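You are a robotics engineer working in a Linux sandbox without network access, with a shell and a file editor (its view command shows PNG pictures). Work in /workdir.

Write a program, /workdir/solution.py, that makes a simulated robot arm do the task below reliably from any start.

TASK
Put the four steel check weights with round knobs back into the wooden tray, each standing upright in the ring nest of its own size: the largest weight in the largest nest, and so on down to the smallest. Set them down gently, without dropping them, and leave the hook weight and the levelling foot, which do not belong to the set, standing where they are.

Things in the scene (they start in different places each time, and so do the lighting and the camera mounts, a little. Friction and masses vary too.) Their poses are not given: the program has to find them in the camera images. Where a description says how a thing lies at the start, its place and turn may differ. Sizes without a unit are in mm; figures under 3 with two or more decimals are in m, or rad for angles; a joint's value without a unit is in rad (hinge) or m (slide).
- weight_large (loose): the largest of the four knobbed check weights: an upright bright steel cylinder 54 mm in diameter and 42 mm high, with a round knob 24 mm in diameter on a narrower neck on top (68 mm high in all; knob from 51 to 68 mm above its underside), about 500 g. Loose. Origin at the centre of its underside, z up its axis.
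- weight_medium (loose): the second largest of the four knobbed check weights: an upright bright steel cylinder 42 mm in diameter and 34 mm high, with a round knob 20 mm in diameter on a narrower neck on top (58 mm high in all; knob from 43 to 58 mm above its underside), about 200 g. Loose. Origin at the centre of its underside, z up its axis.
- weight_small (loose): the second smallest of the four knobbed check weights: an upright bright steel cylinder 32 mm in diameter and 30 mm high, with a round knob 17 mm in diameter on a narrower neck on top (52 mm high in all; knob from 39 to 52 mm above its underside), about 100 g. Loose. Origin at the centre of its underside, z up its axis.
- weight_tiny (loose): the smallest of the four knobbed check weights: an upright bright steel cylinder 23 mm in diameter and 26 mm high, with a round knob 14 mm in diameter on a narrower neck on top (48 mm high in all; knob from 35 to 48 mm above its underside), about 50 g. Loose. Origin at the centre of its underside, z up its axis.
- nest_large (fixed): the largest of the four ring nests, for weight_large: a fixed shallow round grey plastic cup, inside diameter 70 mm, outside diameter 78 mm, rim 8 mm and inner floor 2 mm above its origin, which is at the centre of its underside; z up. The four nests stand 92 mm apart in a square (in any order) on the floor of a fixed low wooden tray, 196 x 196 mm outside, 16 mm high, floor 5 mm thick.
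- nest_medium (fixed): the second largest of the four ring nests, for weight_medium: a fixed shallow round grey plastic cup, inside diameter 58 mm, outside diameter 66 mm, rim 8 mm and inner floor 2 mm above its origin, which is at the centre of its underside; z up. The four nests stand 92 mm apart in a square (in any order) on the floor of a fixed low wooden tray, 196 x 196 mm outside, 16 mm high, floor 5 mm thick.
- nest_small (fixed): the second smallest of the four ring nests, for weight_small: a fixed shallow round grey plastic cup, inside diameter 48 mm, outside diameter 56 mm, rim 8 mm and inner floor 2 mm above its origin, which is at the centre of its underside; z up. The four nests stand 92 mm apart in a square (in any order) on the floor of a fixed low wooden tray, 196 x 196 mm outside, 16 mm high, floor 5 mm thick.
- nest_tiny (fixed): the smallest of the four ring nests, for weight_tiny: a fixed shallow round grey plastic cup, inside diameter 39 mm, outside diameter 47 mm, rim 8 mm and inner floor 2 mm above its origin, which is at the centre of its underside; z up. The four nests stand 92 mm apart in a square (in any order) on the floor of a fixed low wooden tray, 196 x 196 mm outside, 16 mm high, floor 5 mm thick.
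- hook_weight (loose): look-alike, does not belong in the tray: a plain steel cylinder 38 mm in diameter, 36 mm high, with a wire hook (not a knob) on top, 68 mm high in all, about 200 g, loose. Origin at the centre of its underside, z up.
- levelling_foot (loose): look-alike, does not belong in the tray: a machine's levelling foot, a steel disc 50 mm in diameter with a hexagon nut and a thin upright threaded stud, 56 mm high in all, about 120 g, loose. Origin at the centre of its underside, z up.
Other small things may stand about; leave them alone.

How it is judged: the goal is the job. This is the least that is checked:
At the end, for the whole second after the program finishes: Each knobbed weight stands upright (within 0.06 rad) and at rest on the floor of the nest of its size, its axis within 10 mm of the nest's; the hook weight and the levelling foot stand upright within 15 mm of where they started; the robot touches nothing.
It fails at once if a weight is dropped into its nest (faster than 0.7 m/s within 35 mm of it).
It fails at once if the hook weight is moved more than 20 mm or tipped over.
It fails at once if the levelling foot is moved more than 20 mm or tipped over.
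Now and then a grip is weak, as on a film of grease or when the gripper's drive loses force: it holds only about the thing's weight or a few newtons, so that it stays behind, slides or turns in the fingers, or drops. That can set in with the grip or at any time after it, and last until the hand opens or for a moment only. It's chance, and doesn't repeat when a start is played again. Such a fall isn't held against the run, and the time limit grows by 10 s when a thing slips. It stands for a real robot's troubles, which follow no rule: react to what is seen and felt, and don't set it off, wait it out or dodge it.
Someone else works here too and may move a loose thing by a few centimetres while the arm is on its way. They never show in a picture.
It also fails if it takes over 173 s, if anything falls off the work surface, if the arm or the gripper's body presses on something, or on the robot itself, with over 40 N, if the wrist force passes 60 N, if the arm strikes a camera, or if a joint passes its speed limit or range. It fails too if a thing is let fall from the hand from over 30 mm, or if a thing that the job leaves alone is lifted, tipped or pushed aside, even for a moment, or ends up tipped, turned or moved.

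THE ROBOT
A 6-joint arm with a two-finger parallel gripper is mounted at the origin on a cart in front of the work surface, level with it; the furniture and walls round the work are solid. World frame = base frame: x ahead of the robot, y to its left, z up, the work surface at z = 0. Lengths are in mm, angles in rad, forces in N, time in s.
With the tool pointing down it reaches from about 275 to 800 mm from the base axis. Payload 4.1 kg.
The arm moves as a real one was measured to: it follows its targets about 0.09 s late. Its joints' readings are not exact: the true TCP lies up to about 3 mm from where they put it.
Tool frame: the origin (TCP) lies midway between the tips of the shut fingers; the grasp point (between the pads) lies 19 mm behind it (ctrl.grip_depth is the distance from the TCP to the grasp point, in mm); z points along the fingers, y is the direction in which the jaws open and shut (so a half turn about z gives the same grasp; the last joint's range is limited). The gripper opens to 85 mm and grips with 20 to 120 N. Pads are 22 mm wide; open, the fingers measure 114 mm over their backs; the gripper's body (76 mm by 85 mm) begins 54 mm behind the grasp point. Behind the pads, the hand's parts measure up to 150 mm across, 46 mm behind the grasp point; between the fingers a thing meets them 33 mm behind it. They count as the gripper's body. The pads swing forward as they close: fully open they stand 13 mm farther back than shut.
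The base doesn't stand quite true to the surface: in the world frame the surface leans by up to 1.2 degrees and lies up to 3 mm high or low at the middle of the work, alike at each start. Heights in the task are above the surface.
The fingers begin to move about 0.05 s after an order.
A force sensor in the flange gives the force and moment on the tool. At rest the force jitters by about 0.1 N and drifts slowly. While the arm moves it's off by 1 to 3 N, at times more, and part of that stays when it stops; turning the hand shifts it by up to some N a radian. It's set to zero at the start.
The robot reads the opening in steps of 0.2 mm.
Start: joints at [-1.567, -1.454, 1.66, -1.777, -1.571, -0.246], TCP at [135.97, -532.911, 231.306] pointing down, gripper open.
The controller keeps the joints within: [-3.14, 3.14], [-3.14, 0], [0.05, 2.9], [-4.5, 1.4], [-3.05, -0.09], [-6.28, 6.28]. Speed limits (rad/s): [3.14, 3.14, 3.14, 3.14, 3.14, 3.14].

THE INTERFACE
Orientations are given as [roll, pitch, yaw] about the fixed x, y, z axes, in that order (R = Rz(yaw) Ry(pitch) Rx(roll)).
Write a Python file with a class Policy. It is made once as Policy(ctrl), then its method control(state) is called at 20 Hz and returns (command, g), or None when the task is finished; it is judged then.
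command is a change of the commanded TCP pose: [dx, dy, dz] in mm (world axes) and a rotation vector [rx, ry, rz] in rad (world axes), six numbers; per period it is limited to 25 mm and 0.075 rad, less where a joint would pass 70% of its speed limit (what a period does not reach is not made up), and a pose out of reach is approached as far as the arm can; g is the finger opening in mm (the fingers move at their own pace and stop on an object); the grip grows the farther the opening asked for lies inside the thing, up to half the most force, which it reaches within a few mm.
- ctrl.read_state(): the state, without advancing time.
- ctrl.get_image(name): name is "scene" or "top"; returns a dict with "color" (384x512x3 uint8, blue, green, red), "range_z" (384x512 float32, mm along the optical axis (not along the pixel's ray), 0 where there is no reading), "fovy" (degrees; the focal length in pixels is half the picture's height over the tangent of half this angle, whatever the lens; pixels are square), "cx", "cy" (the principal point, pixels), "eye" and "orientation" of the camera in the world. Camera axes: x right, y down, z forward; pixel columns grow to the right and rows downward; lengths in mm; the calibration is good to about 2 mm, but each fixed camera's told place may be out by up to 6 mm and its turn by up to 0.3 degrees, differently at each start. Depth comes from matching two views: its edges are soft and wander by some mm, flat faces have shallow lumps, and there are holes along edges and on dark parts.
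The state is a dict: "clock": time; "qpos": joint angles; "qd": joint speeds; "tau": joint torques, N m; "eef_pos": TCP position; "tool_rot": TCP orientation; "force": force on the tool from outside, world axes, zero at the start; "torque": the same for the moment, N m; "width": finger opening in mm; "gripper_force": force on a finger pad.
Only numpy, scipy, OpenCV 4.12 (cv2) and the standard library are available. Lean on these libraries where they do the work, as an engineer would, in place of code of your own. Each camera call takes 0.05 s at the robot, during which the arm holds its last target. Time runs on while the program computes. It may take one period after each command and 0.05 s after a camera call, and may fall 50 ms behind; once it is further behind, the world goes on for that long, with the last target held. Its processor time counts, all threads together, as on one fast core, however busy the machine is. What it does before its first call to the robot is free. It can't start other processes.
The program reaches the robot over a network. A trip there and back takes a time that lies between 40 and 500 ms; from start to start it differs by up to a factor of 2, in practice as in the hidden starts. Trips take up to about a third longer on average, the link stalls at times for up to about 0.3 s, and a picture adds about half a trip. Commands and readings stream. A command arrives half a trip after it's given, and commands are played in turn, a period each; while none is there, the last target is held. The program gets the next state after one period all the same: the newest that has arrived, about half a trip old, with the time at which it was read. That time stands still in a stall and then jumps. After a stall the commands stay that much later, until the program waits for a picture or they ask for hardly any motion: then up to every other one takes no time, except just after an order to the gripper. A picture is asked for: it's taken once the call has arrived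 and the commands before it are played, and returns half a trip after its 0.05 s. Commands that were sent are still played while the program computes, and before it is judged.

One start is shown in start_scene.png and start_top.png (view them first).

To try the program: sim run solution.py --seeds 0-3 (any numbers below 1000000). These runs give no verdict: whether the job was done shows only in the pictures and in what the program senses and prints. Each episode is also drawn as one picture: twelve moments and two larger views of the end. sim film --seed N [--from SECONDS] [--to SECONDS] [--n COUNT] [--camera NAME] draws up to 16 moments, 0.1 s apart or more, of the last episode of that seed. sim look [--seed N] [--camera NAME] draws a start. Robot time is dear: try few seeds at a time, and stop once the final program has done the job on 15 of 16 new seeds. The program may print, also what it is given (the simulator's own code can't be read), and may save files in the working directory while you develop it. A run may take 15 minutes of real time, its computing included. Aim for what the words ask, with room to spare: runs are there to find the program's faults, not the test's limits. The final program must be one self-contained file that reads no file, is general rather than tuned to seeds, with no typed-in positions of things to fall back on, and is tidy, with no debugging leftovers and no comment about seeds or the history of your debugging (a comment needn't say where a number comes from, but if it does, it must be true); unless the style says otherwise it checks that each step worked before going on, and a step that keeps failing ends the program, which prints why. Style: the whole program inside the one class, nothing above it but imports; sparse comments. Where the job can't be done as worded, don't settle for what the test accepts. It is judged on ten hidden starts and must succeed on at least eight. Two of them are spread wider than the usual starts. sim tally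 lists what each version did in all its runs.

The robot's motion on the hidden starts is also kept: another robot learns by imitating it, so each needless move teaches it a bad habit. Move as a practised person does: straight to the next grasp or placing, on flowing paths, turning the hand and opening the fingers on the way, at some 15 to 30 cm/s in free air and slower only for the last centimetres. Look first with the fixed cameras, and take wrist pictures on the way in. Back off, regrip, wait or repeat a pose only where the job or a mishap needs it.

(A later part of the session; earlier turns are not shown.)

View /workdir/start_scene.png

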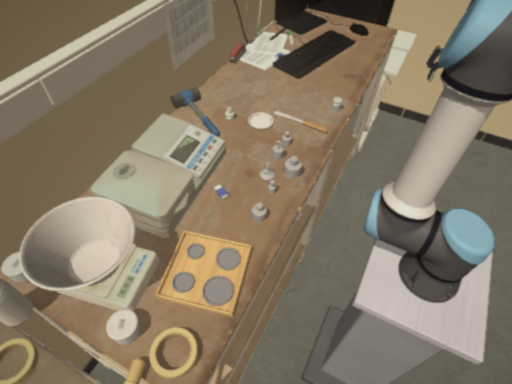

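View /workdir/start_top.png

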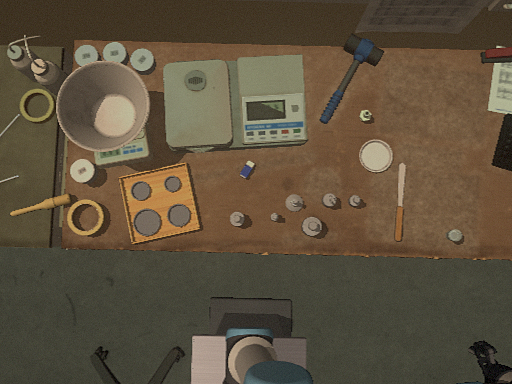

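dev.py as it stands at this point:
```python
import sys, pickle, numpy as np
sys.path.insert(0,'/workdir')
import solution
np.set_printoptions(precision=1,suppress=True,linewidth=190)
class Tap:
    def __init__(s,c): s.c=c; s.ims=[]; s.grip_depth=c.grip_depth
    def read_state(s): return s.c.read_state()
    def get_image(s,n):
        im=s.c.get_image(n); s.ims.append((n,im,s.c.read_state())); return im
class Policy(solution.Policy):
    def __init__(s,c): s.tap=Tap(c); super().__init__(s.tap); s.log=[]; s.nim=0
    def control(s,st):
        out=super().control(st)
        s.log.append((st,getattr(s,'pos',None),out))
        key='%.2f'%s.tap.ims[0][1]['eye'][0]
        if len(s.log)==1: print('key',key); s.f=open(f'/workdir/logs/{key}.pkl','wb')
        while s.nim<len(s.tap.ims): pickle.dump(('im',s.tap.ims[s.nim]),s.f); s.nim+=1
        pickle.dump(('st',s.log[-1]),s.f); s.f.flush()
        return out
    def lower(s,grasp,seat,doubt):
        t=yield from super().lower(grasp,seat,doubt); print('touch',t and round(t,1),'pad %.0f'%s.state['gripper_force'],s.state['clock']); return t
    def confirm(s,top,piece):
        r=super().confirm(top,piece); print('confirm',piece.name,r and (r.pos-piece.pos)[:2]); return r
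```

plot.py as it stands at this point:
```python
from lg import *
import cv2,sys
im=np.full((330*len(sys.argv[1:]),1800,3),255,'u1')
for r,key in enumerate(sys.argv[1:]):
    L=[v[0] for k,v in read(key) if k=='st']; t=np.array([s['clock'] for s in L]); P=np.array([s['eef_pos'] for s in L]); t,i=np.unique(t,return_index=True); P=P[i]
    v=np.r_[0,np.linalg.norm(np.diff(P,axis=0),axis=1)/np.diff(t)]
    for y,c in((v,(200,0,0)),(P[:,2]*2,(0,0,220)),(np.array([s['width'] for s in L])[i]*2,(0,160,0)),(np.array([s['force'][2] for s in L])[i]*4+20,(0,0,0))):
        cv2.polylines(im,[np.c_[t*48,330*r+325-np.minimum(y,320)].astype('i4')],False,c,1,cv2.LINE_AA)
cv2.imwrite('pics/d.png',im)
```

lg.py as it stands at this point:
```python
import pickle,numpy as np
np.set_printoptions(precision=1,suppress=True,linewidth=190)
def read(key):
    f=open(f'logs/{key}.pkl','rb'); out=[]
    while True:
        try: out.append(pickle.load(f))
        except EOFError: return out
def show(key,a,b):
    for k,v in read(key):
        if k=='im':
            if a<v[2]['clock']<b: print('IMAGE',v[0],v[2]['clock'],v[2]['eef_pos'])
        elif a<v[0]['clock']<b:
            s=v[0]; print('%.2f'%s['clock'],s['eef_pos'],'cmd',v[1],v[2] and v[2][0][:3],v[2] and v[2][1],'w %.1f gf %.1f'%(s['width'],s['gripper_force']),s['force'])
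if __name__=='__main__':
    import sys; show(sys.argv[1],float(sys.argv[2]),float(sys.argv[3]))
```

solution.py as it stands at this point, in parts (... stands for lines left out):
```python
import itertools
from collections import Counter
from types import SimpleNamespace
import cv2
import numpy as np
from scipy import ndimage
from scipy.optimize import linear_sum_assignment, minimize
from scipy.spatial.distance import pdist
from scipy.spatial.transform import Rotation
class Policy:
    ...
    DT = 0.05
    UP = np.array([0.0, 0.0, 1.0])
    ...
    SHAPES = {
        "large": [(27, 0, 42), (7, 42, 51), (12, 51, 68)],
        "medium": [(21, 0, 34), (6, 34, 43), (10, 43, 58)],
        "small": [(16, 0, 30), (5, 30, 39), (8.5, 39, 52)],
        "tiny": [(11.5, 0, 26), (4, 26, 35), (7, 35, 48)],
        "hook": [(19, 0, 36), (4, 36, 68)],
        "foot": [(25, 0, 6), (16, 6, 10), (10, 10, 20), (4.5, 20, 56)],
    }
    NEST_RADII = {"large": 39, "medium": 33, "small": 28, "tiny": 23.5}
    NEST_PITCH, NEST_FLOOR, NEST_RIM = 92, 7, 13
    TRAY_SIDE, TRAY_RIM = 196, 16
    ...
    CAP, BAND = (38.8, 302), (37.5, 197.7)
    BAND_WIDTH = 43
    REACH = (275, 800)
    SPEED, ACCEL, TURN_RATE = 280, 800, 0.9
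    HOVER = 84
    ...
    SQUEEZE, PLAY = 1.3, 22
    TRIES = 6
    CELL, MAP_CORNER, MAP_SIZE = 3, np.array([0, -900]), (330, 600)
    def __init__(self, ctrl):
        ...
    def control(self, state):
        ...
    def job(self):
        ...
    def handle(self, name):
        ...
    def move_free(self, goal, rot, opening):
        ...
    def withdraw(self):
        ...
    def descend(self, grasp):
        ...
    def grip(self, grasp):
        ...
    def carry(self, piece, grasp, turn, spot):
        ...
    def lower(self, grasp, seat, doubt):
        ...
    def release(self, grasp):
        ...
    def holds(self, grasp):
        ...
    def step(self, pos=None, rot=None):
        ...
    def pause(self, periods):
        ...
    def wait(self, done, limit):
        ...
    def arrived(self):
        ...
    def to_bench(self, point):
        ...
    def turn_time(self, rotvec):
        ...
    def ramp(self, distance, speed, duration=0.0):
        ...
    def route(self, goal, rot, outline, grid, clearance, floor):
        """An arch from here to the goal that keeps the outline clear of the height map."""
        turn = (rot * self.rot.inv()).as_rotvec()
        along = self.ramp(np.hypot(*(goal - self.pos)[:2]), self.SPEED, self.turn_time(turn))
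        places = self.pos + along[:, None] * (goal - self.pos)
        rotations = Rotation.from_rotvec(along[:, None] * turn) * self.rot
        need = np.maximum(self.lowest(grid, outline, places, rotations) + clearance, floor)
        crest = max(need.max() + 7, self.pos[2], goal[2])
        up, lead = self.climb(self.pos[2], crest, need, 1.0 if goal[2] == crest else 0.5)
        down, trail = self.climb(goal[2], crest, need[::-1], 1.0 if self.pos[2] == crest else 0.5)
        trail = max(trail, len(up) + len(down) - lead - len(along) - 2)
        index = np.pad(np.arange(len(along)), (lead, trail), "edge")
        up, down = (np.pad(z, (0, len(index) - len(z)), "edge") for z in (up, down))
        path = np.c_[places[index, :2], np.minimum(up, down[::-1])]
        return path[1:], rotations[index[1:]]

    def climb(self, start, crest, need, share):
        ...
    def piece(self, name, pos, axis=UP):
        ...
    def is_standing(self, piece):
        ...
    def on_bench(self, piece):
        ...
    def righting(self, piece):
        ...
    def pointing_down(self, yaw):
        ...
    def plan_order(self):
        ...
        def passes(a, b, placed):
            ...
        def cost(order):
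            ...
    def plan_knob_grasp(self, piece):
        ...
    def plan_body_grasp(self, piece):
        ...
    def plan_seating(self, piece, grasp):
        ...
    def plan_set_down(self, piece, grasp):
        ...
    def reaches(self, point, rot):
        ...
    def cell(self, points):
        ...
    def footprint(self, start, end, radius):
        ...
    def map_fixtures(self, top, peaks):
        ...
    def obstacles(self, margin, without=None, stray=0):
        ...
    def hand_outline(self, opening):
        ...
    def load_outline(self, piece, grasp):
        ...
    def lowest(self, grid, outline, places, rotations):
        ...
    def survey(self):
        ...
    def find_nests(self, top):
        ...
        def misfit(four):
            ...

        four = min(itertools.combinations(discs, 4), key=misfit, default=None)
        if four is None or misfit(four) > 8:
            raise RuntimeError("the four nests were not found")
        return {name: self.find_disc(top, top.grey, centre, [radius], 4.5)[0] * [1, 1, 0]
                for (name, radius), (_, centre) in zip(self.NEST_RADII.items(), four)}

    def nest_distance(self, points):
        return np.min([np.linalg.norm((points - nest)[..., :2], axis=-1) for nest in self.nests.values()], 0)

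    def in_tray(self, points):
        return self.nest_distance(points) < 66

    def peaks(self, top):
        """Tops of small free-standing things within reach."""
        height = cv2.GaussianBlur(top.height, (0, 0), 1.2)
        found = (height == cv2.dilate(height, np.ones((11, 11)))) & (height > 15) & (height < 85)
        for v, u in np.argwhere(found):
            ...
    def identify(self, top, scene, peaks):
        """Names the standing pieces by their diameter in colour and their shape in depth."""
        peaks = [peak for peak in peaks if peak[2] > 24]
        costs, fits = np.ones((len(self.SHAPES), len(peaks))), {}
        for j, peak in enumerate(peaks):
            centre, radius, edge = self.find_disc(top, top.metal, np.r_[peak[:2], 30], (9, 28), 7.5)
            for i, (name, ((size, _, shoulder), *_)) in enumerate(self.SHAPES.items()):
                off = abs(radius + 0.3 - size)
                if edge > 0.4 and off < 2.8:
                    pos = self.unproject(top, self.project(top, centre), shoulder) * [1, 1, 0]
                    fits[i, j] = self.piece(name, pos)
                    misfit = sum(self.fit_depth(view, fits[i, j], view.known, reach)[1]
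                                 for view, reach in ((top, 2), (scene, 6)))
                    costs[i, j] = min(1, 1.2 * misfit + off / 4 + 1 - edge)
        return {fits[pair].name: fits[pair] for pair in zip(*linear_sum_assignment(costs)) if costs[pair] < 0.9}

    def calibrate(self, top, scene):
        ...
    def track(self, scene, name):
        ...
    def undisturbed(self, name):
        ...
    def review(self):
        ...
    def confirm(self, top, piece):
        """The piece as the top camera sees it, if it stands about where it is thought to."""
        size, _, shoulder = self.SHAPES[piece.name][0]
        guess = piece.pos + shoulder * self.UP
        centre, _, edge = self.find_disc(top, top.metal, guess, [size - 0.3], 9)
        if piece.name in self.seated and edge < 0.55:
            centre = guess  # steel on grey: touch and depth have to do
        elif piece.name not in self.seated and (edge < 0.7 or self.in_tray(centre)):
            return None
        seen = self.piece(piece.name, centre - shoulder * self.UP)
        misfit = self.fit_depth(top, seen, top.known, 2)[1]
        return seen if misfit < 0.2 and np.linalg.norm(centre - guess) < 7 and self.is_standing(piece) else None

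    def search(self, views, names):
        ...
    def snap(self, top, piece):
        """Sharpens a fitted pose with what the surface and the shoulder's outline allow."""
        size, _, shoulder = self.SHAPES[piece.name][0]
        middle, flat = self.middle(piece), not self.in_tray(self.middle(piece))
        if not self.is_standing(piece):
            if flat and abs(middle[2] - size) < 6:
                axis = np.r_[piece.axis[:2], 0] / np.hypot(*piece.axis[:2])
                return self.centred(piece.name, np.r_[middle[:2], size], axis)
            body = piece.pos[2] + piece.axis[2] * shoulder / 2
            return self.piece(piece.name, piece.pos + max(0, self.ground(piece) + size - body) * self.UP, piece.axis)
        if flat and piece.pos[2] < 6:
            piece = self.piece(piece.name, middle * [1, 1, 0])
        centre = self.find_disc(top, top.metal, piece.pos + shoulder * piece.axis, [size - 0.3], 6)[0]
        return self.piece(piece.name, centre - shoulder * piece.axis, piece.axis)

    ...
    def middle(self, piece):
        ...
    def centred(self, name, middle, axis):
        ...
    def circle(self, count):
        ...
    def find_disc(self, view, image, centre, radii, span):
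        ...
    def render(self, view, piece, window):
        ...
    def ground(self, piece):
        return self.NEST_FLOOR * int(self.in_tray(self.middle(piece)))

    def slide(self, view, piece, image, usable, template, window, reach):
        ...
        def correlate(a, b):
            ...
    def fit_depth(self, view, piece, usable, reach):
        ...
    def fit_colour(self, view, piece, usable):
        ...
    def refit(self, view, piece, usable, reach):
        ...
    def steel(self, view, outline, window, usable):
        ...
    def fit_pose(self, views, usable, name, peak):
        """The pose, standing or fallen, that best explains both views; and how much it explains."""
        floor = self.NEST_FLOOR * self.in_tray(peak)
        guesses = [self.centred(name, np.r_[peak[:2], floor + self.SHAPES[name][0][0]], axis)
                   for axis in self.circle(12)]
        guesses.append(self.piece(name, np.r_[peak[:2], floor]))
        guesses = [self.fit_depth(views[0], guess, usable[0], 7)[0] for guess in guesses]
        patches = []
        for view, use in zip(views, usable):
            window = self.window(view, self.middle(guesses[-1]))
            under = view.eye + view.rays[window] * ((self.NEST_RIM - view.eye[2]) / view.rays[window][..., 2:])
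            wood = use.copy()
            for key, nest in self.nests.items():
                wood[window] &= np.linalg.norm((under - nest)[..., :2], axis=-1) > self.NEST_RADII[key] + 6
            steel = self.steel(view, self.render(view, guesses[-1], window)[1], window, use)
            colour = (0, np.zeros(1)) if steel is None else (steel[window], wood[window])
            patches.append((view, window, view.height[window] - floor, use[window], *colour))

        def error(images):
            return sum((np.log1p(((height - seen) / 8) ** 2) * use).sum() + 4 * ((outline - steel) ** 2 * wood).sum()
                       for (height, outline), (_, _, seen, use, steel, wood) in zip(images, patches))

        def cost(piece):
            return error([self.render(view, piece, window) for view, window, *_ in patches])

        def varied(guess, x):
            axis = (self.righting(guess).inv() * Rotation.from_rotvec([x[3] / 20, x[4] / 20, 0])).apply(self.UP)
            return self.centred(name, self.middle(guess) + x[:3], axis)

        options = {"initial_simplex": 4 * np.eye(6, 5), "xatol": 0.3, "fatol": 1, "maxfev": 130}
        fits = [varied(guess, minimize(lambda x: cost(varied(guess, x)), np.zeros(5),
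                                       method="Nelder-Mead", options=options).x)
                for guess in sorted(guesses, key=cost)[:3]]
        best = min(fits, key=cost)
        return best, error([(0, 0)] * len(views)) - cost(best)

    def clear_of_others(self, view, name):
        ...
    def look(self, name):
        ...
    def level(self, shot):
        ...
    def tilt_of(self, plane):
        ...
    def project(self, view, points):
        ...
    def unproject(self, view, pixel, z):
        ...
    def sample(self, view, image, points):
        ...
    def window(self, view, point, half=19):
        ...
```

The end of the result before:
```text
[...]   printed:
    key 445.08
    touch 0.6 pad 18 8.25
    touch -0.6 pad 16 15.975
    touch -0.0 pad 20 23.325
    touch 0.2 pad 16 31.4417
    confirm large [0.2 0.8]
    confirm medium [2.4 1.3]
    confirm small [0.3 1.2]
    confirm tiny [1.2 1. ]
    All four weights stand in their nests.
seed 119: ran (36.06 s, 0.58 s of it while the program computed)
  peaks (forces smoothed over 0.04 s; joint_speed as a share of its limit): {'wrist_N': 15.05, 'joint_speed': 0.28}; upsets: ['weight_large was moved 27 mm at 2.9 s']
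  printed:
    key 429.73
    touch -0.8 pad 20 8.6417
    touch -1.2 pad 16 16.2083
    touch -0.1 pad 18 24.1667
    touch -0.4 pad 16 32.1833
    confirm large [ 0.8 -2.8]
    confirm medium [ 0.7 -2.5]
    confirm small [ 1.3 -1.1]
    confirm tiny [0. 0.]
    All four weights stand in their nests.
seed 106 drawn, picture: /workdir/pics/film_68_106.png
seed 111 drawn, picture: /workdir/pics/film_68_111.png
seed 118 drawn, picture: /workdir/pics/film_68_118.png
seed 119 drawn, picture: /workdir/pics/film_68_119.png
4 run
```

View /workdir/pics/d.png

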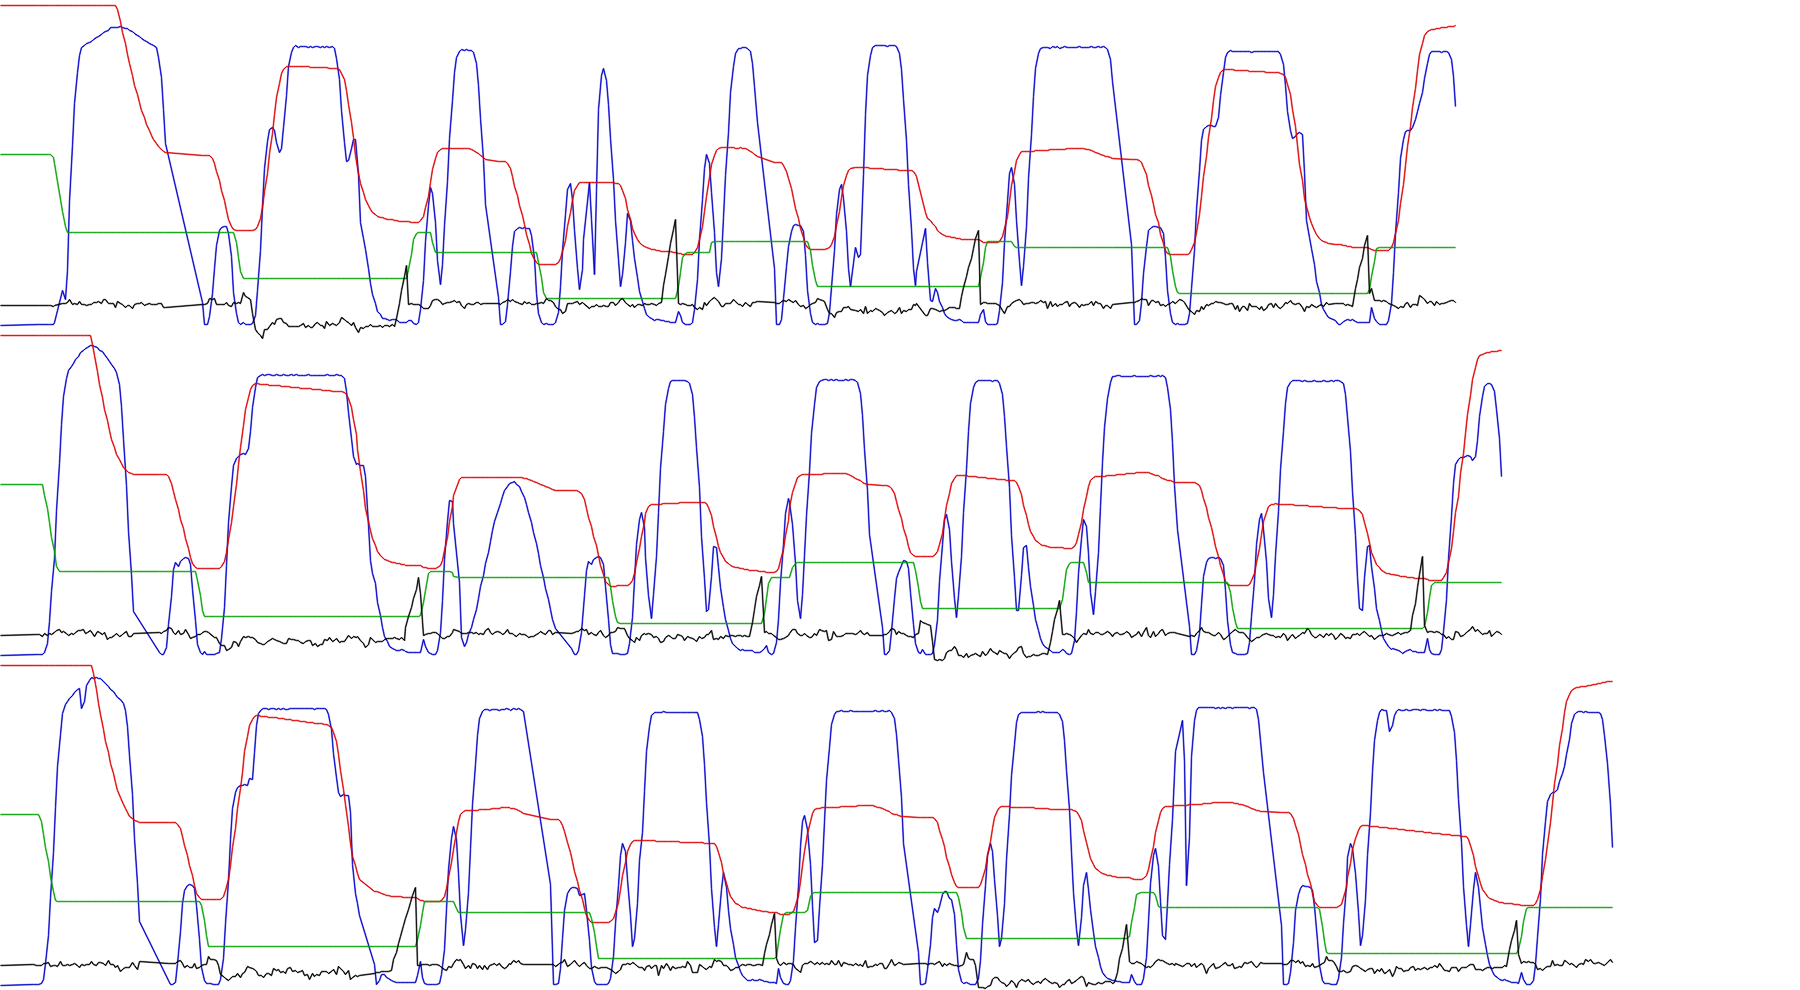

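```bash
cd /workdir; python3 - <<'E'
s=open('solution.py').read()
def rep(a,b,n=1):
    global s
    assert s.count(a)==n,(s.count(a),a); s=s.replace(a,b)
rep('''        crest = max(need.max() + 7, self.pos[2], goal[2])
''','''        crest = max(need.max() + 7, self.pos[2], goal[2])
        # The first and last few mm across fit within the margins, which rounds the corners.
        span = np.hypot(*(goal - self.pos)[:2]) + 100 * np.linalg.norm(turn)
        need = np.minimum(need, np.where(along * span < 3.5, self.pos[2] + 8, np.inf))
        need = np.minimum(need, np.where((1 - along) * span < 3.5, goal[2] + 17, np.inf))
''')
rep('''        return {fits[pair].name: fits[pair] for pair in zip(*linear_sum_assignment(costs)) if costs[pair] < 0.9}
''','''        pairs = zip(*linear_sum_assignment(costs))
        return {fits[pair].name: fits[pair] for pair in pairs if costs[pair] < 0.9}
''')
rep('''        return seen if misfit < 0.2 and np.linalg.norm(centre - guess) < 7 and self.is_standing(piece) else None
''','''        agrees = misfit < 0.2 and np.linalg.norm(centre - guess) < 7
        return seen if agrees and self.is_standing(piece) else None
''')
rep('''            return self.piece(piece.name, piece.pos + max(0, self.ground(piece) + size - body) * self.UP, piece.axis)
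''','''            sunk = max(0, self.ground(piece) + size - body)
            return self.piece(piece.name, piece.pos + sunk * self.UP, piece.axis)
''')
rep('''            under = view.eye + view.rays[window] * ((self.NEST_RIM - view.eye[2]) / view.rays[window][..., 2:])
            wood = use.copy()
            for key, nest in self.nests.items():
                wood[window] &= np.linalg.norm((under - nest)[..., :2], axis=-1) > self.NEST_RADII[key] + 6
''','''            rays, wood = view.rays[window], use[window].copy()
            under = view.eye + rays * (self.NEST_RIM - view.eye[2]) / rays[..., 2:]
            for key, nest in self.nests.items():
                wood &= np.linalg.norm((under - nest)[..., :2], axis=-1) > self.NEST_RADII[key] + 6
''')
rep("(steel[window], wood[window])","(steel[window], wood)")
rep('''            return sum((np.log1p(((height - seen) / 8) ** 2) * use).sum() + 4 * ((outline - steel) ** 2 * wood).sum()
''','''            return sum((np.log1p(((height - seen) / 8) ** 2) * use).sum()
                       + 4 * ((outline - steel) ** 2 * wood).sum()
''')
rep('''            axis = (self.righting(guess).inv() * Rotation.from_rotvec([x[3] / 20, x[4] / 20, 0])).apply(self.UP)
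            return self.centred(name, self.middle(guess) + x[:3], axis)
''','''            lean = Rotation.from_rotvec([x[3] / 20, x[4] / 20, 0]).apply(self.UP)
            return self.centred(name, self.middle(guess) + x[:3], self.righting(guess).inv().apply(lean))
''')
rep('''    def nest_distance(self, points):
        return np.min([np.linalg.norm((points - nest)[..., :2], axis=-1) for nest in self.nests.values()], 0)

    def in_tray(self, points):
        return self.nest_distance(points) < 66
''','''    def in_tray(self, point):
        return any(np.hypot(*(point - nest)[:2]) < 66 for nest in self.nests.values())
''')
rep("int(self.in_tray(self.middle(piece)))","self.in_tray(self.middle(piece))")
open('solution.py','w').write(s)
E
sim run dev.py --seeds 200-201 | grep -v -E "confirm (hook|foot)" | tee out.txt; python3 plot.py $(awk '/key/{print $2}' out.txt)
```

View /workdir/pics/d.png

```text
seed 200: ran (34.07 s, 0.19 s of it while the program computed)
  peaks (forces smoothed over 0.04 s; joint_speed as a share of its limit): {'wrist_N': 15.04, 'joint_speed': 0.26}
  printed:
    key 444.94
    touch 0.9 pad 16 8.0833
    touch -0.2 pad 16 14.4833
    touch 0.5 pad 20 22.1083
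    touch 0.0 pad 18 30.7167
    confirm large [ 0.1 -1.2]
    confirm medium [ 0.7 -0.1]
    confirm small [ 0.6 -1.1]
    confirm tiny [0. 0.]
    All four weights stand in their nests.
seed 201: ran (32.05 s, 0.42 s of it while the program computed)
  peaks (forces smoothed over 0.04 s; joint_speed as a share of its limit): {'wrist_N': 21.31, 'joint_speed': 0.27}
  printed:
    key 417.62
    touch -0.9 pad 16 9.05
    touch -0.2 pad 18 16.8167
    touch 0.1 pad 16 22.575
    touch 0.2 pad 20 28.9333
    confirm large [ 0.9 -2.2]
    confirm medium [ 1.3 -2.2]
    confirm small [ 1.5 -3.1]
    confirm tiny [0. 0.]
    All four weights stand in their nests.
seed 200 drawn, picture: /workdir/pics/film_70_200.png
seed 201 drawn, picture: /workdir/pics/film_70_201.png
2 run
```

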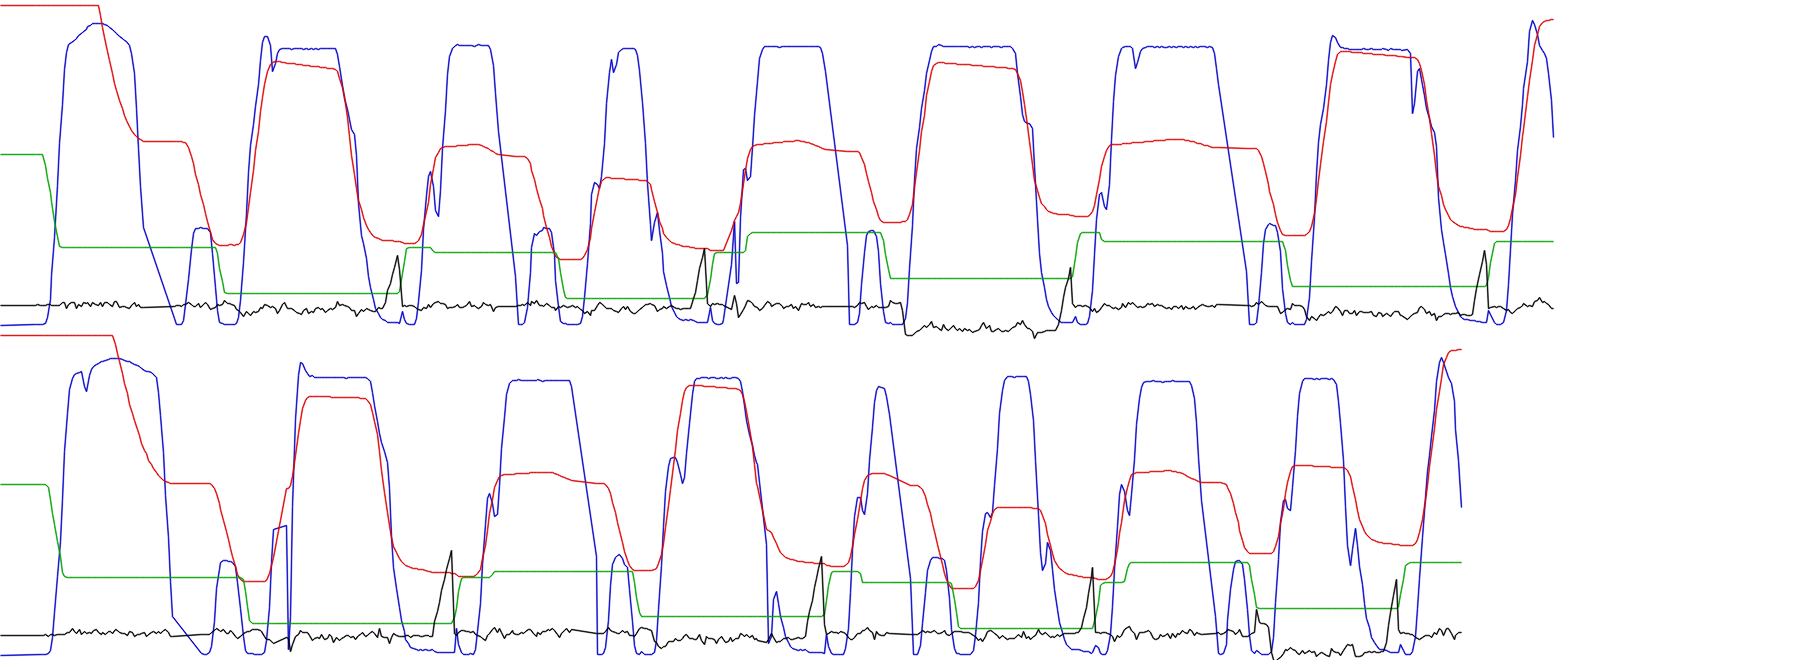

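```bash
cd /workdir; sim run solution.py --seeds 300-307
```

```text
seed 300: ran (29.37 s, 0.23 s of it while the program computed)
  peaks (forces smoothed over 0.04 s; joint_speed as a share of its limit): {'wrist_N': 11.59, 'joint_speed': 0.25}; upsets: ['weight_large was moved 15 mm at 2.4 s']
  printed:
    All four weights stand in their nests.
seed 301: ran (30.74 s, 0.37 s of it while the program computed)
  peaks (forces smoothed over 0.04 s; joint_speed as a share of its limit): {'wrist_N': 20.03, 'joint_speed': 0.26}; upsets: ['weight_large was moved 23 mm at 2.6 s']
  printed:
    All four weights stand in their nests.
seed 302: ran (30.65 s, 0.68 s of it while the program computed)
  peaks (forces smoothed over 0.04 s; joint_speed as a share of its limit): {'wrist_N': 11.22, 'joint_speed': 0.25}; upsets: ['weight_large was moved 35 mm at 2.8 s']
  printed:
    All four weights stand in their nests.
seed 303: ran (30.74 s, 0.37 s of it while the program computed)
  peaks (forces smoothed over 0.04 s; joint_speed as a share of its limit): {'wrist_N': 15.45, 'joint_speed': 0.27}
  printed:
    All four weights stand in their nests.
seed 304: ran (33.38 s, 0.27 s of it while the program computed)
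  peaks (forces smoothed over 0.04 s; joint_speed as a share of its limit): {'wrist_N': 28.6, 'joint_speed': 0.24}
  printed:
    All four weights stand in their nests.
seed 305: ran (30.91 s, 0.51 s of it while the program computed)
  peaks (forces smoothed over 0.04 s; joint_speed as a share of its limit): {'wrist_N': 14.0, 'joint_speed': 0.24}; upsets: ['weight_large was moved 32 mm at 2.7 s']
  printed:
    All four weights stand in their nests.
seed 306: ran (32.0 s, 0.27 s of it while the program computed)
  peaks (forces smoothed over 0.04 s; joint_speed as a share of its limit): {'wrist_N': 16.89, 'joint_speed': 0.25}; upsets: ['weight_large was moved 31 mm at 2.9 s']
  printed:
    All four weights stand in their nests.
seed 307: ran (35.44 s, 0.6 s of it while the program computed)
  peaks (forces smoothed over 0.04 s; joint_speed as a share of its limit): {'wrist_N': 22.09, 'joint_speed': 0.27}
  printed:
    All four weights stand in their nests.
seed 300 drawn, picture: /workdir/pics/film_78_300.png
seed 301 drawn, picture: /workdir/pics/film_78_301.png
seed 302 drawn, picture: /workdir/pics/film_78_302.png
seed 303 drawn, picture: /workdir/pics/film_78_303.png
seed 304 drawn, picture: /workdir/pics/film_78_304.png
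seed 305 drawn, picture: /workdir/pics/film_78_305.png
seed 306 drawn, picture: /workdir/pics/film_78_306.png
seed 307 drawn, picture: /workdir/pics/film_78_307.png
8 run
```

```bash
cd /workdir; sim run solution.py --seeds 308-315 | grep -v drawn; python3 - <<'E'
import cv2,glob,numpy as np
t=[]
for s in range(300,316):
    f=sorted(glob.glob(f'pics/film_*_{s}.png'))[-1]; im=cv2.imread(f)[675:,:600][150:310,60:500]; im=cv2.resize(im,None,fx=1.4,fy=1.4,interpolation=cv2.INTER_CUBIC); cv2.putText(im,str(s),(4,18),0,.6,(0,255,255),2); t.append(im)
t+=[t[0]*0]*2
cv2.imwrite('pics/d.png',np.vstack([np.hstack(t[i:i+3]) for i in range(0,18,3)]))
E
```

View /workdir/pics/d.png

```text
seed 308: ran (29.96 s, 0.38 s of it while the program computed)
  peaks (forces smoothed over 0.04 s; joint_speed as a share of its limit): {'wrist_N': 11.75, 'joint_speed': 0.26}; upsets: ['weight_large was moved 21 mm at 2.4 s']
  printed:
    All four weights stand in their nests.
seed 309: ran (28.84 s, 0.35 s of it while the program computed)
  peaks (forces smoothed over 0.04 s; joint_speed as a share of its limit): {'wrist_N': 17.95, 'joint_speed': 0.25}
  printed:
    All four weights stand in their nests.
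seed 310: ran (30.25 s, 0.36 s of it while the program computed)
  peaks (forces smoothed over 0.04 s; joint_speed as a share of its limit): {'wrist_N': 20.84, 'joint_speed': 0.26}
  printed:
    All four weights stand in their nests.
seed 311: ran (30.64 s, 0.68 s of it while the program computed)
  peaks (forces smoothed over 0.04 s; joint_speed as a share of its limit): {'wrist_N': 16.2, 'joint_speed': 0.26}
  printed:
    All four weights stand in their nests.
seed 312: ran (32.39 s, 0.79 s of it while the program computed)
  peaks (forces smoothed over 0.04 s; joint_speed as a share of its limit): {'wrist_N': 17.83, 'joint_speed': 0.27}; upsets: ['weight_large was moved 31 mm at 3.4 s']
  printed:
    All four weights stand in their nests.
seed 313: ran (32.07 s, 0.33 s of it while the program computed)
  peaks (forces smoothed over 0.04 s; joint_speed as a share of its limit): {'wrist_N': 15.32, 'joint_speed': 0.26}; upsets: ['weight_large was moved 16 mm at 2.4 s']
  printed:
    All four weights stand in their nests.
seed 314: ran (32.79 s, 0.47 s of it while the program computed)
  peaks (forces smoothed over 0.04 s; joint_speed as a share of its limit): {'wrist_N': 18.95, 'joint_speed': 0.26}; upsets: ['weight_large was moved 18 mm at 2.6 s']
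  printed:
    All four weights stand in their nests.
seed 315: ran (32.13 s, 0.33 s of it while the program computed)
  peaks (forces smoothed over 0.04 s; joint_speed as a share of its limit): {'wrist_N': 17.03, 'joint_speed': 0.28}
  printed:
    All four weights stand in their nests.
8 run
```

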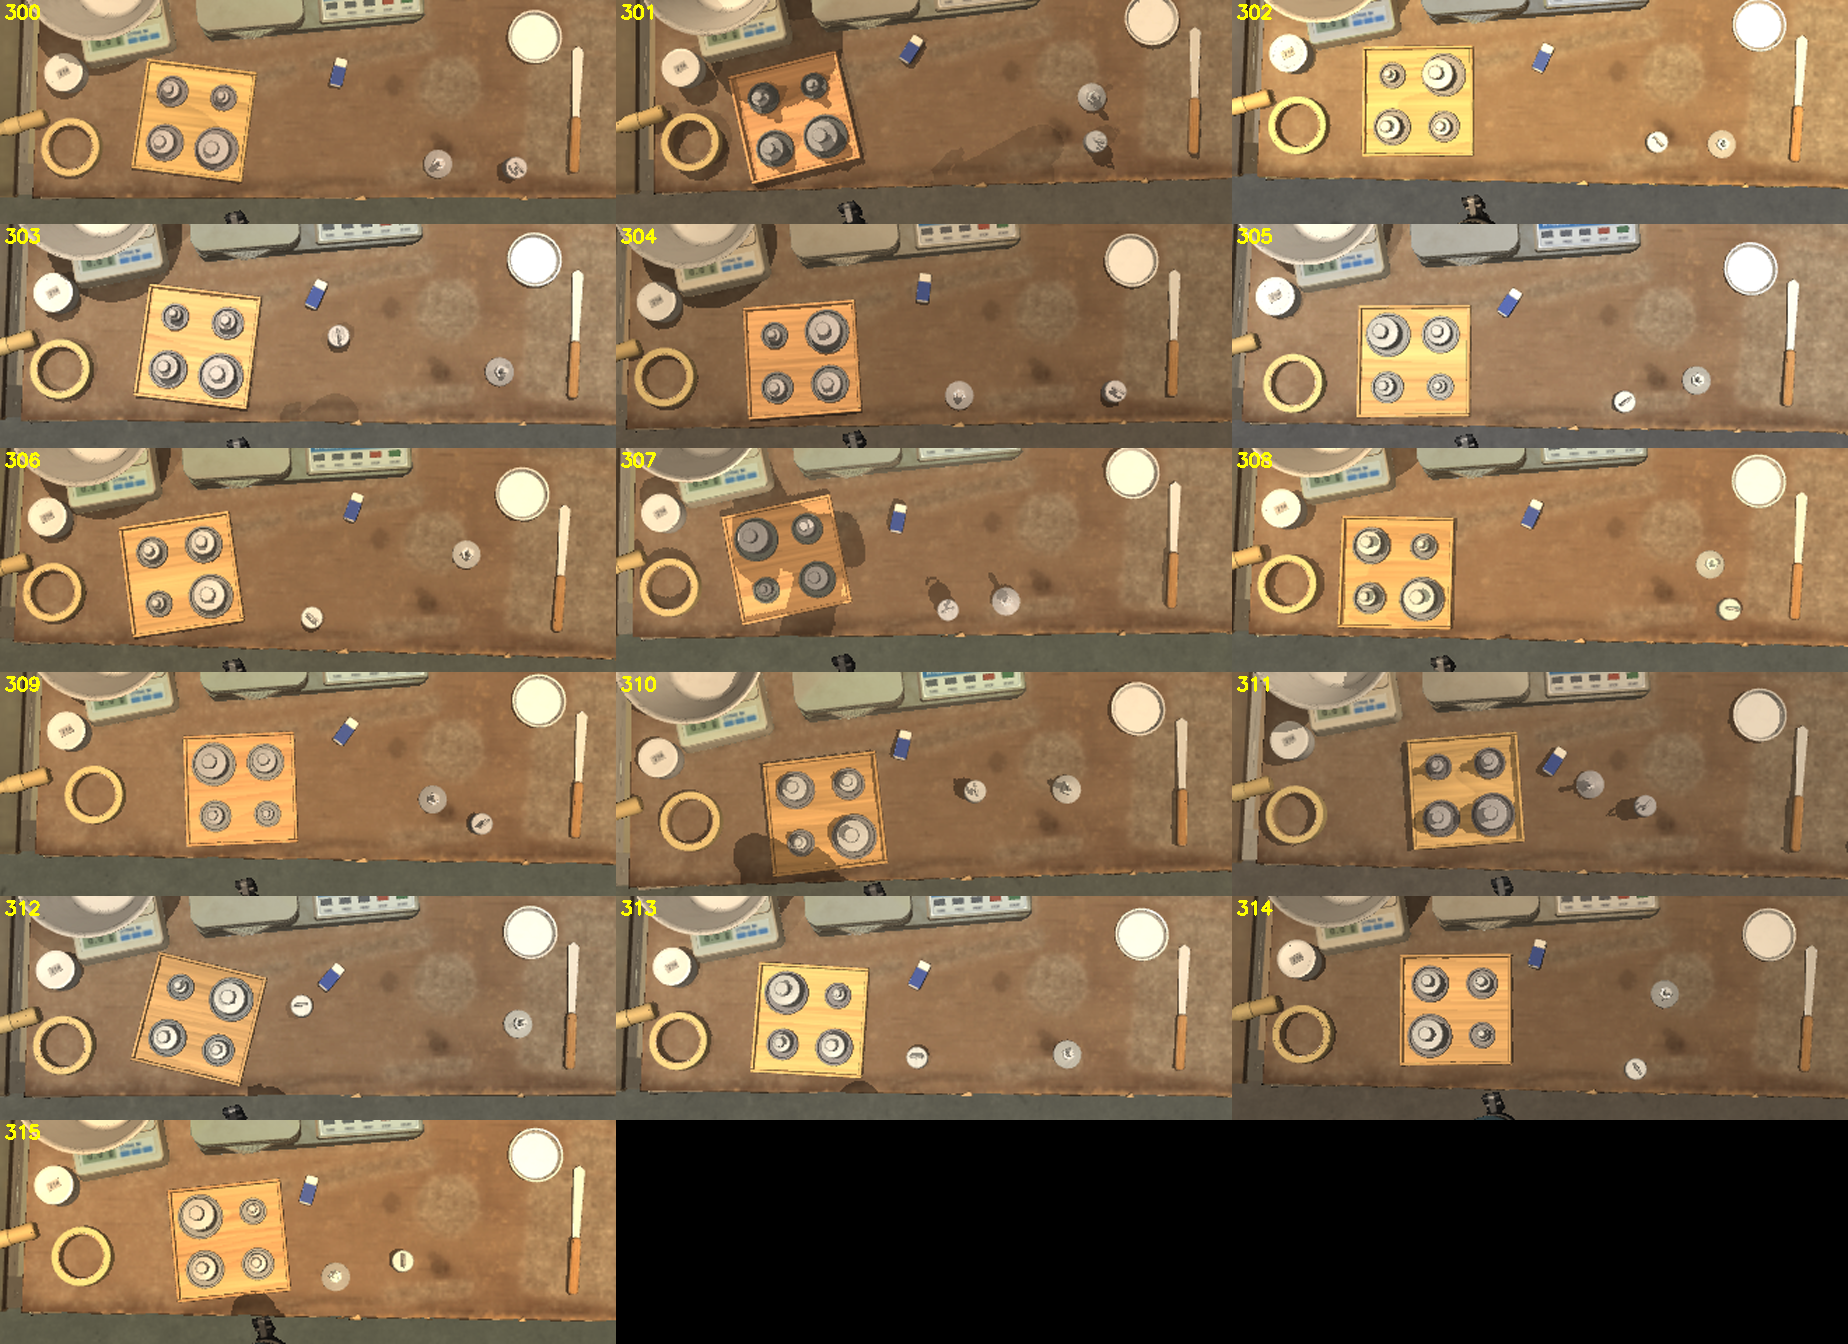

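```bash
cd /workdir; cat > off5.py <<'E'
# replays the logged fault-injection episode's review pictures through the final search and recovery planners
from lg import *
from solution import Policy
class C:
    def __init__(s,ims): s.ims=ims
    def get_image(s,n): return s.ims[n]
L=read('449.77'); ims=[v for k,v in L if k=='im']
ct=C(dict(top=ims[0][1],scene=ims[1][1])); p=Policy(ct); p.state=L[2][1][0]; p.survey()
i=next(i for i,v in enumerate(ims) if v[0]=='top' and v[2]['clock']>8)
ct.ims=dict(top=ims[i][1],scene=ims[i+1][1]); p.pos=p.to_bench(ims[i][2]['eef_pos']); p.review(); n=p.plan_order()[0]; pc=p.pieces[n]; print(n,pc.pos,pc.axis*10)
g=p.plan_body_grasp(pc); t,spot=p.plan_set_down(pc,g); p.state=dict(p.state,gripper_force=20.)
c=[*p.move_free(np.r_[g.point[:2],84],g.rot,g.opening),*p.descend(g),*p.carry(pc,g,t,spot)]; A=np.array([x[0] for x in c])
print(len(c),'max step',np.linalg.norm(A[:,:3],axis=1).max(),np.linalg.norm(A[:,3:],axis=1).max(),'left',p.pos-spot-t.apply(g.point-pc.pos),(p.rot*(t*g.rot).inv()).magnitude())
E
python3 off5.py; sim tally | tail -20; sed -n 1,215p solution.py; grep -n -E "dbg|seed|open\(" solution.py
```

```text
small [541.5 234.   23.4] [-2.   9.8 -0.2]
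178 max step 14.186893632385706 0.044798590483571765 left [ 0.   0.  16.1] 1.6883057536160654e-16
version 1, cap.py: 8 runs, on seeds 0-7; peak wrist force 0 N, highest fall 0 mm, largest shift of a thing to be left alone 0 mm
version 2, exp1.py: 1 runs, on seeds 2; peak wrist force 64 N, highest fall 0 mm, largest shift of a thing to be left alone 0 mm
version 3, exp1.py: 1 runs, on seeds 2; peak wrist force 14 N, highest fall 0 mm, largest shift of a thing to be left alone 0 mm
version 4, dev.py: 8 runs, on seeds 0-6; peak wrist force 32 N, highest fall 0 mm, largest shift of a thing to be left alone 0 mm
version 5, inj.py: 3 runs, on seeds 0-1,4; peak wrist force 56 N, highest fall 1 mm, largest shift of a thing to be left alone 0 mm
version 6, cap2.py: 40 runs, on seeds 100-139; peak wrist force 0 N, highest fall 0 mm, largest shift of a thing to be left alone 0 mm
version 7, inj.py: 3 runs, on seeds 0,2; peak wrist force 36 N, highest fall 2 mm, largest shift of a thing to be left alone 0 mm
version 8, dev.py: 6 runs, on seeds 106,111,118-119,200-201; peak wrist force 21 N, highest fall 0 mm, largest shift of a thing to be left alone 0 mm
version 9, solution.py as it stands: 16 runs, on seeds 300-315; peak wrist force 29 N, highest fall 0 mm, largest shift of a thing to be left alone 0 mm
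import itertools
from collections import Counter
from types import SimpleNamespace

import cv2
import numpy as np
from scipy import ndimage
from scipy.optimize import linear_sum_assignment, minimize
from scipy.spatial.distance import pdist
from scipy.spatial.transform import Rotation


class Policy:
    """Carries each check weight by its knob to its nest.

    Positions are kept in a bench frame: the top camera's world, levelled so that z = 0 on the
    surface. A sighting of the wrist on the way to the first weight ties that frame to the arm.
    """

    DT = 0.05
    UP = np.array([0.0, 0.0, 1.0])
    # Stacked cylinders (radius, from, to), body first. Necks, hook and foot are approximate.
    SHAPES = {
        "large": [(27, 0, 42), (7, 42, 51), (12, 51, 68)],
        "medium": [(21, 0, 34), (6, 34, 43), (10, 43, 58)],
        "small": [(16, 0, 30), (5, 30, 39), (8.5, 39, 52)],
        "tiny": [(11.5, 0, 26), (4, 26, 35), (7, 35, 48)],
        "hook": [(19, 0, 36), (4, 36, 68)],
        "foot": [(25, 0, 6), (16, 6, 10), (10, 10, 20), (4.5, 20, 56)],
    }
    NEST_RADII = {"large": 39, "medium": 33, "small": 28, "tiny": 23.5}
    NEST_PITCH, NEST_FLOOR, NEST_RIM = 92, 7, 13
    TRAY_SIDE, TRAY_RIM = 196, 16
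    # The wrist's blue cap and grey band: radius, and height above the TCP.
    CAP, BAND = (38.8, 302), (37.5, 197.7)
    BAND_WIDTH = 43
    REACH = (275, 800)
    SPEED, ACCEL, TURN_RATE = 280, 800, 0.9
    HOVER = 84
    # A light squeeze lets the knob slide, rather than load the wrist, if a weight lands early.
    SQUEEZE, PLAY = 1.3, 22
    TRIES = 6
    CELL, MAP_CORNER, MAP_SIZE = 3, np.array([0, -900]), (330, 600)

    def __init__(self, ctrl):
        cv2.setNumThreads(1)
        self.ctrl = ctrl
        self.cameras, self.pieces = {}, {}
        self.seated = set()
        self.calibrated = False
        self.floor_error = 0.0
        self.scene_error = np.zeros(3)
        self.steps = self.job()

    def control(self, state):
        self.state = state
        try:
            return next(self.steps, None)
        except RuntimeError as why:
            print("Stopped:", why)
            return None

    # ---- the job

    def job(self):
        self.survey()
        tries = Counter()
        while len(self.seated) < len(self.nests):
            name = self.plan_order()[0]
            tries[name] += 1
            if tries[name] > self.TRIES:
                raise RuntimeError(f"the {name} weight is not in its nest after {self.TRIES} tries")
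            trouble = yield from self.handle(name)
            if trouble:
                print(f"The {name} weight {trouble}.")
                if self.undisturbed(name):
                    continue
            if name not in self.seated or len(self.seated) == len(self.nests):
                yield from self.withdraw()
                self.review()
        print("All four weights stand in their nests.")

    def handle(self, name):
        """Takes a standing weight to its nest, or stands a fallen one up; returns any trouble."""
        standing = self.is_standing(self.pieces[name])
        plan = self.plan_knob_grasp if standing else self.plan_body_grasp
        grasp = plan(self.pieces[name])
        yield from self.move_free(np.r_[grasp.point[:2], self.HOVER], grasp.rot, grasp.opening)
        sighting = standing and not self.calibrated
        if sighting:
            yield from self.pause(2)
        scene = self.look("scene")
        if not (yield from self.wait(self.arrived, 2)):
            raise RuntimeError(f"the arm does not get to the {name} weight")
        if sighting:
            self.calibrated = self.calibrate(self.look("top"), scene)
        if not self.track(scene, name):
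            return "is no longer where it was"
        piece = self.pieces[name]
        grasp = plan(piece)
        turn, spot = (self.plan_seating if standing else self.plan_set_down)(piece, grasp)
        yield from self.descend(grasp)
        if not (yield from self.grip(grasp)):
            return "gave no firm grip"
        if not (yield from self.carry(piece, grasp, turn, spot)):
            yield from self.release(grasp)
            return "slipped from the fingers"
        seat = spot + turn.apply(grasp.point - piece.pos) + self.floor_error * self.UP
        touch = yield from self.lower(grasp, seat, 1.5 if self.on_bench(piece) else 6)
        yield from self.release(grasp)
        self.pieces[name] = self.piece(name, spot, turn.apply(piece.axis))
        if standing and touch is not None and -5 < touch < 3.5:
            self.seated.add(name)
            self.floor_error += 0.5 * touch * self.on_bench(piece)
        elif standing:
            print(f"The {name} weight did not touch down where expected.")
        return None

    def move_free(self, goal, rot, opening):
        outline = self.hand_outline(max(opening, self.opening))
        path = self.route(goal, rot, outline, self.obstacles(12), 9, self.HOVER)
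        for pos, turned in zip(*path):
            if pos[2] >= self.HOVER:
                self.opening = opening
            yield self.step(pos, turned)

    def withdraw(self):
        """Draws the hand back towards the base, out of the top camera's view of the work."""
        goal = np.r_[self.pos[:2] * (self.REACH[0] + 55) / np.hypot(*self.pos[:2]), 150]
        rot = self.pointing_down(self.rot.as_euler("xyz")[2])
        yield from self.move_free(goal, rot, self.opening)

    def descend(self, grasp):
        """Lines up over the grasp while still above the weight, then comes straight down."""
        self.opening = grasp.opening
        start, rot, shift = self.pos, self.rot, grasp.point - self.pos
        turn = (grasp.rot * rot.inv()).as_rotvec()
        across = self.ramp(np.hypot(*shift[:2]), 150, self.turn_time(turn))
        down = self.ramp(abs(shift[2]), 100)
        lead = 0
        if np.hypot(*shift[:2]) > 4 or np.linalg.norm(turn) > 0.05:
            lead = max(0, len(across) - 1 - np.searchsorted(down * abs(shift[2]), 9))
        count = max(len(across), lead + len(down))
        across = np.pad(across, (0, count - len(across)), "edge")
        down = np.pad(down, (lead, count - lead - len(down)), "edge")
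        for a, d in zip(across[1:], down[1:]):
            if np.linalg.norm(self.state["force"]) > 15:
                return
            yield self.step(start + shift * [a, a, d], Rotation.from_rotvec(a * turn) * rot)

    def grip(self, grasp):
        """Closes on the weight; a feeble grip is taken afresh once."""
        if np.linalg.norm(self.pos - grasp.point) > 1:
            return False
        for _ in range(2):
            self.opening = grasp.size - self.SQUEEZE
            closed = yield from self.wait(lambda: self.state["width"] < grasp.size + 1, 2)
            if closed and (yield from self.wait(lambda: self.state["gripper_force"] > 9, 0.5)):
                return True
            feeble = closed and self.holds(grasp)
            yield from self.release(grasp)
            if not feeble:
                break
        return False

    def carry(self, piece, grasp, turn, spot):
        """Brings the weight to just above its spot; False if it was lost on the way."""
        seat = spot + turn.apply(grasp.point - piece.pos)
        outline = np.vstack([self.hand_outline(grasp.size), self.load_outline(piece, grasp)])
        grid = np.maximum(self.obstacles(15, piece.name, stray=24), self.TRAY_RIM)
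        # The clearance also lets a weight pass that has slid down in the fingers.
        path, rotations = self.route(seat, turn * grasp.rot, outline, grid, 18, 0)
        stride = np.zeros(3)
        for pos, rot in zip(path[:np.flatnonzero(path[:, 2] > seat[2] + 16)[-1] + 1], rotations):
            if not self.holds(grasp):
                for share in (0.6, 0.3, 0.1):
                    yield self.step(self.pos + share * stride)
                return False
            stride = pos - self.pos
            yield self.step(pos, rot)
        return True

    def lower(self, grasp, seat, doubt):
        """Sinks ever more slowly until the wrist feels support; returns its height over the seat."""
        forces = []
        while self.pos[2] > seat[2] - 5 - doubt and self.holds(grasp):
            forces.append(self.state["force"][2])
            height = self.to_bench(self.state["eef_pos"])[2] - seat[2]
            firm = 3.5 if height < doubt + 2.5 else 8  # braking disturbs the reading higher up
            if len(forces) > 3 and height < 24 and forces[-1] - np.median(forces[-9:-2]) > firm:
                return height
            speed = np.clip(5 + 6 * (self.pos[2] - seat[2] - doubt), 5, 85)
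            yield self.step(np.r_[seat[:2], self.pos[2] - speed * self.DT])
        return None

    def release(self, grasp):
        self.opening = grasp.opening
        opened = yield from self.wait(
            lambda: self.state["width"] > grasp.size + 1.5 and self.state["gripper_force"] < 5, 2.5)
        if not opened:
            raise RuntimeError("the fingers do not open")

    def holds(self, grasp):
        return self.state["gripper_force"] > 1 or self.state["width"] > grasp.size - self.SQUEEZE / 2

    # ---- motion

    def step(self, pos=None, rot=None):
        pos, rot = self.pos if pos is None else pos, self.rot if rot is None else rot
        change = self.tilt.apply([pos - self.pos, (rot * self.rot.inv()).as_rotvec()])
        self.pos, self.rot = np.array(pos), rot
        return change.ravel(), float(self.opening)

    def pause(self, periods):
        for _ in range(periods):
```

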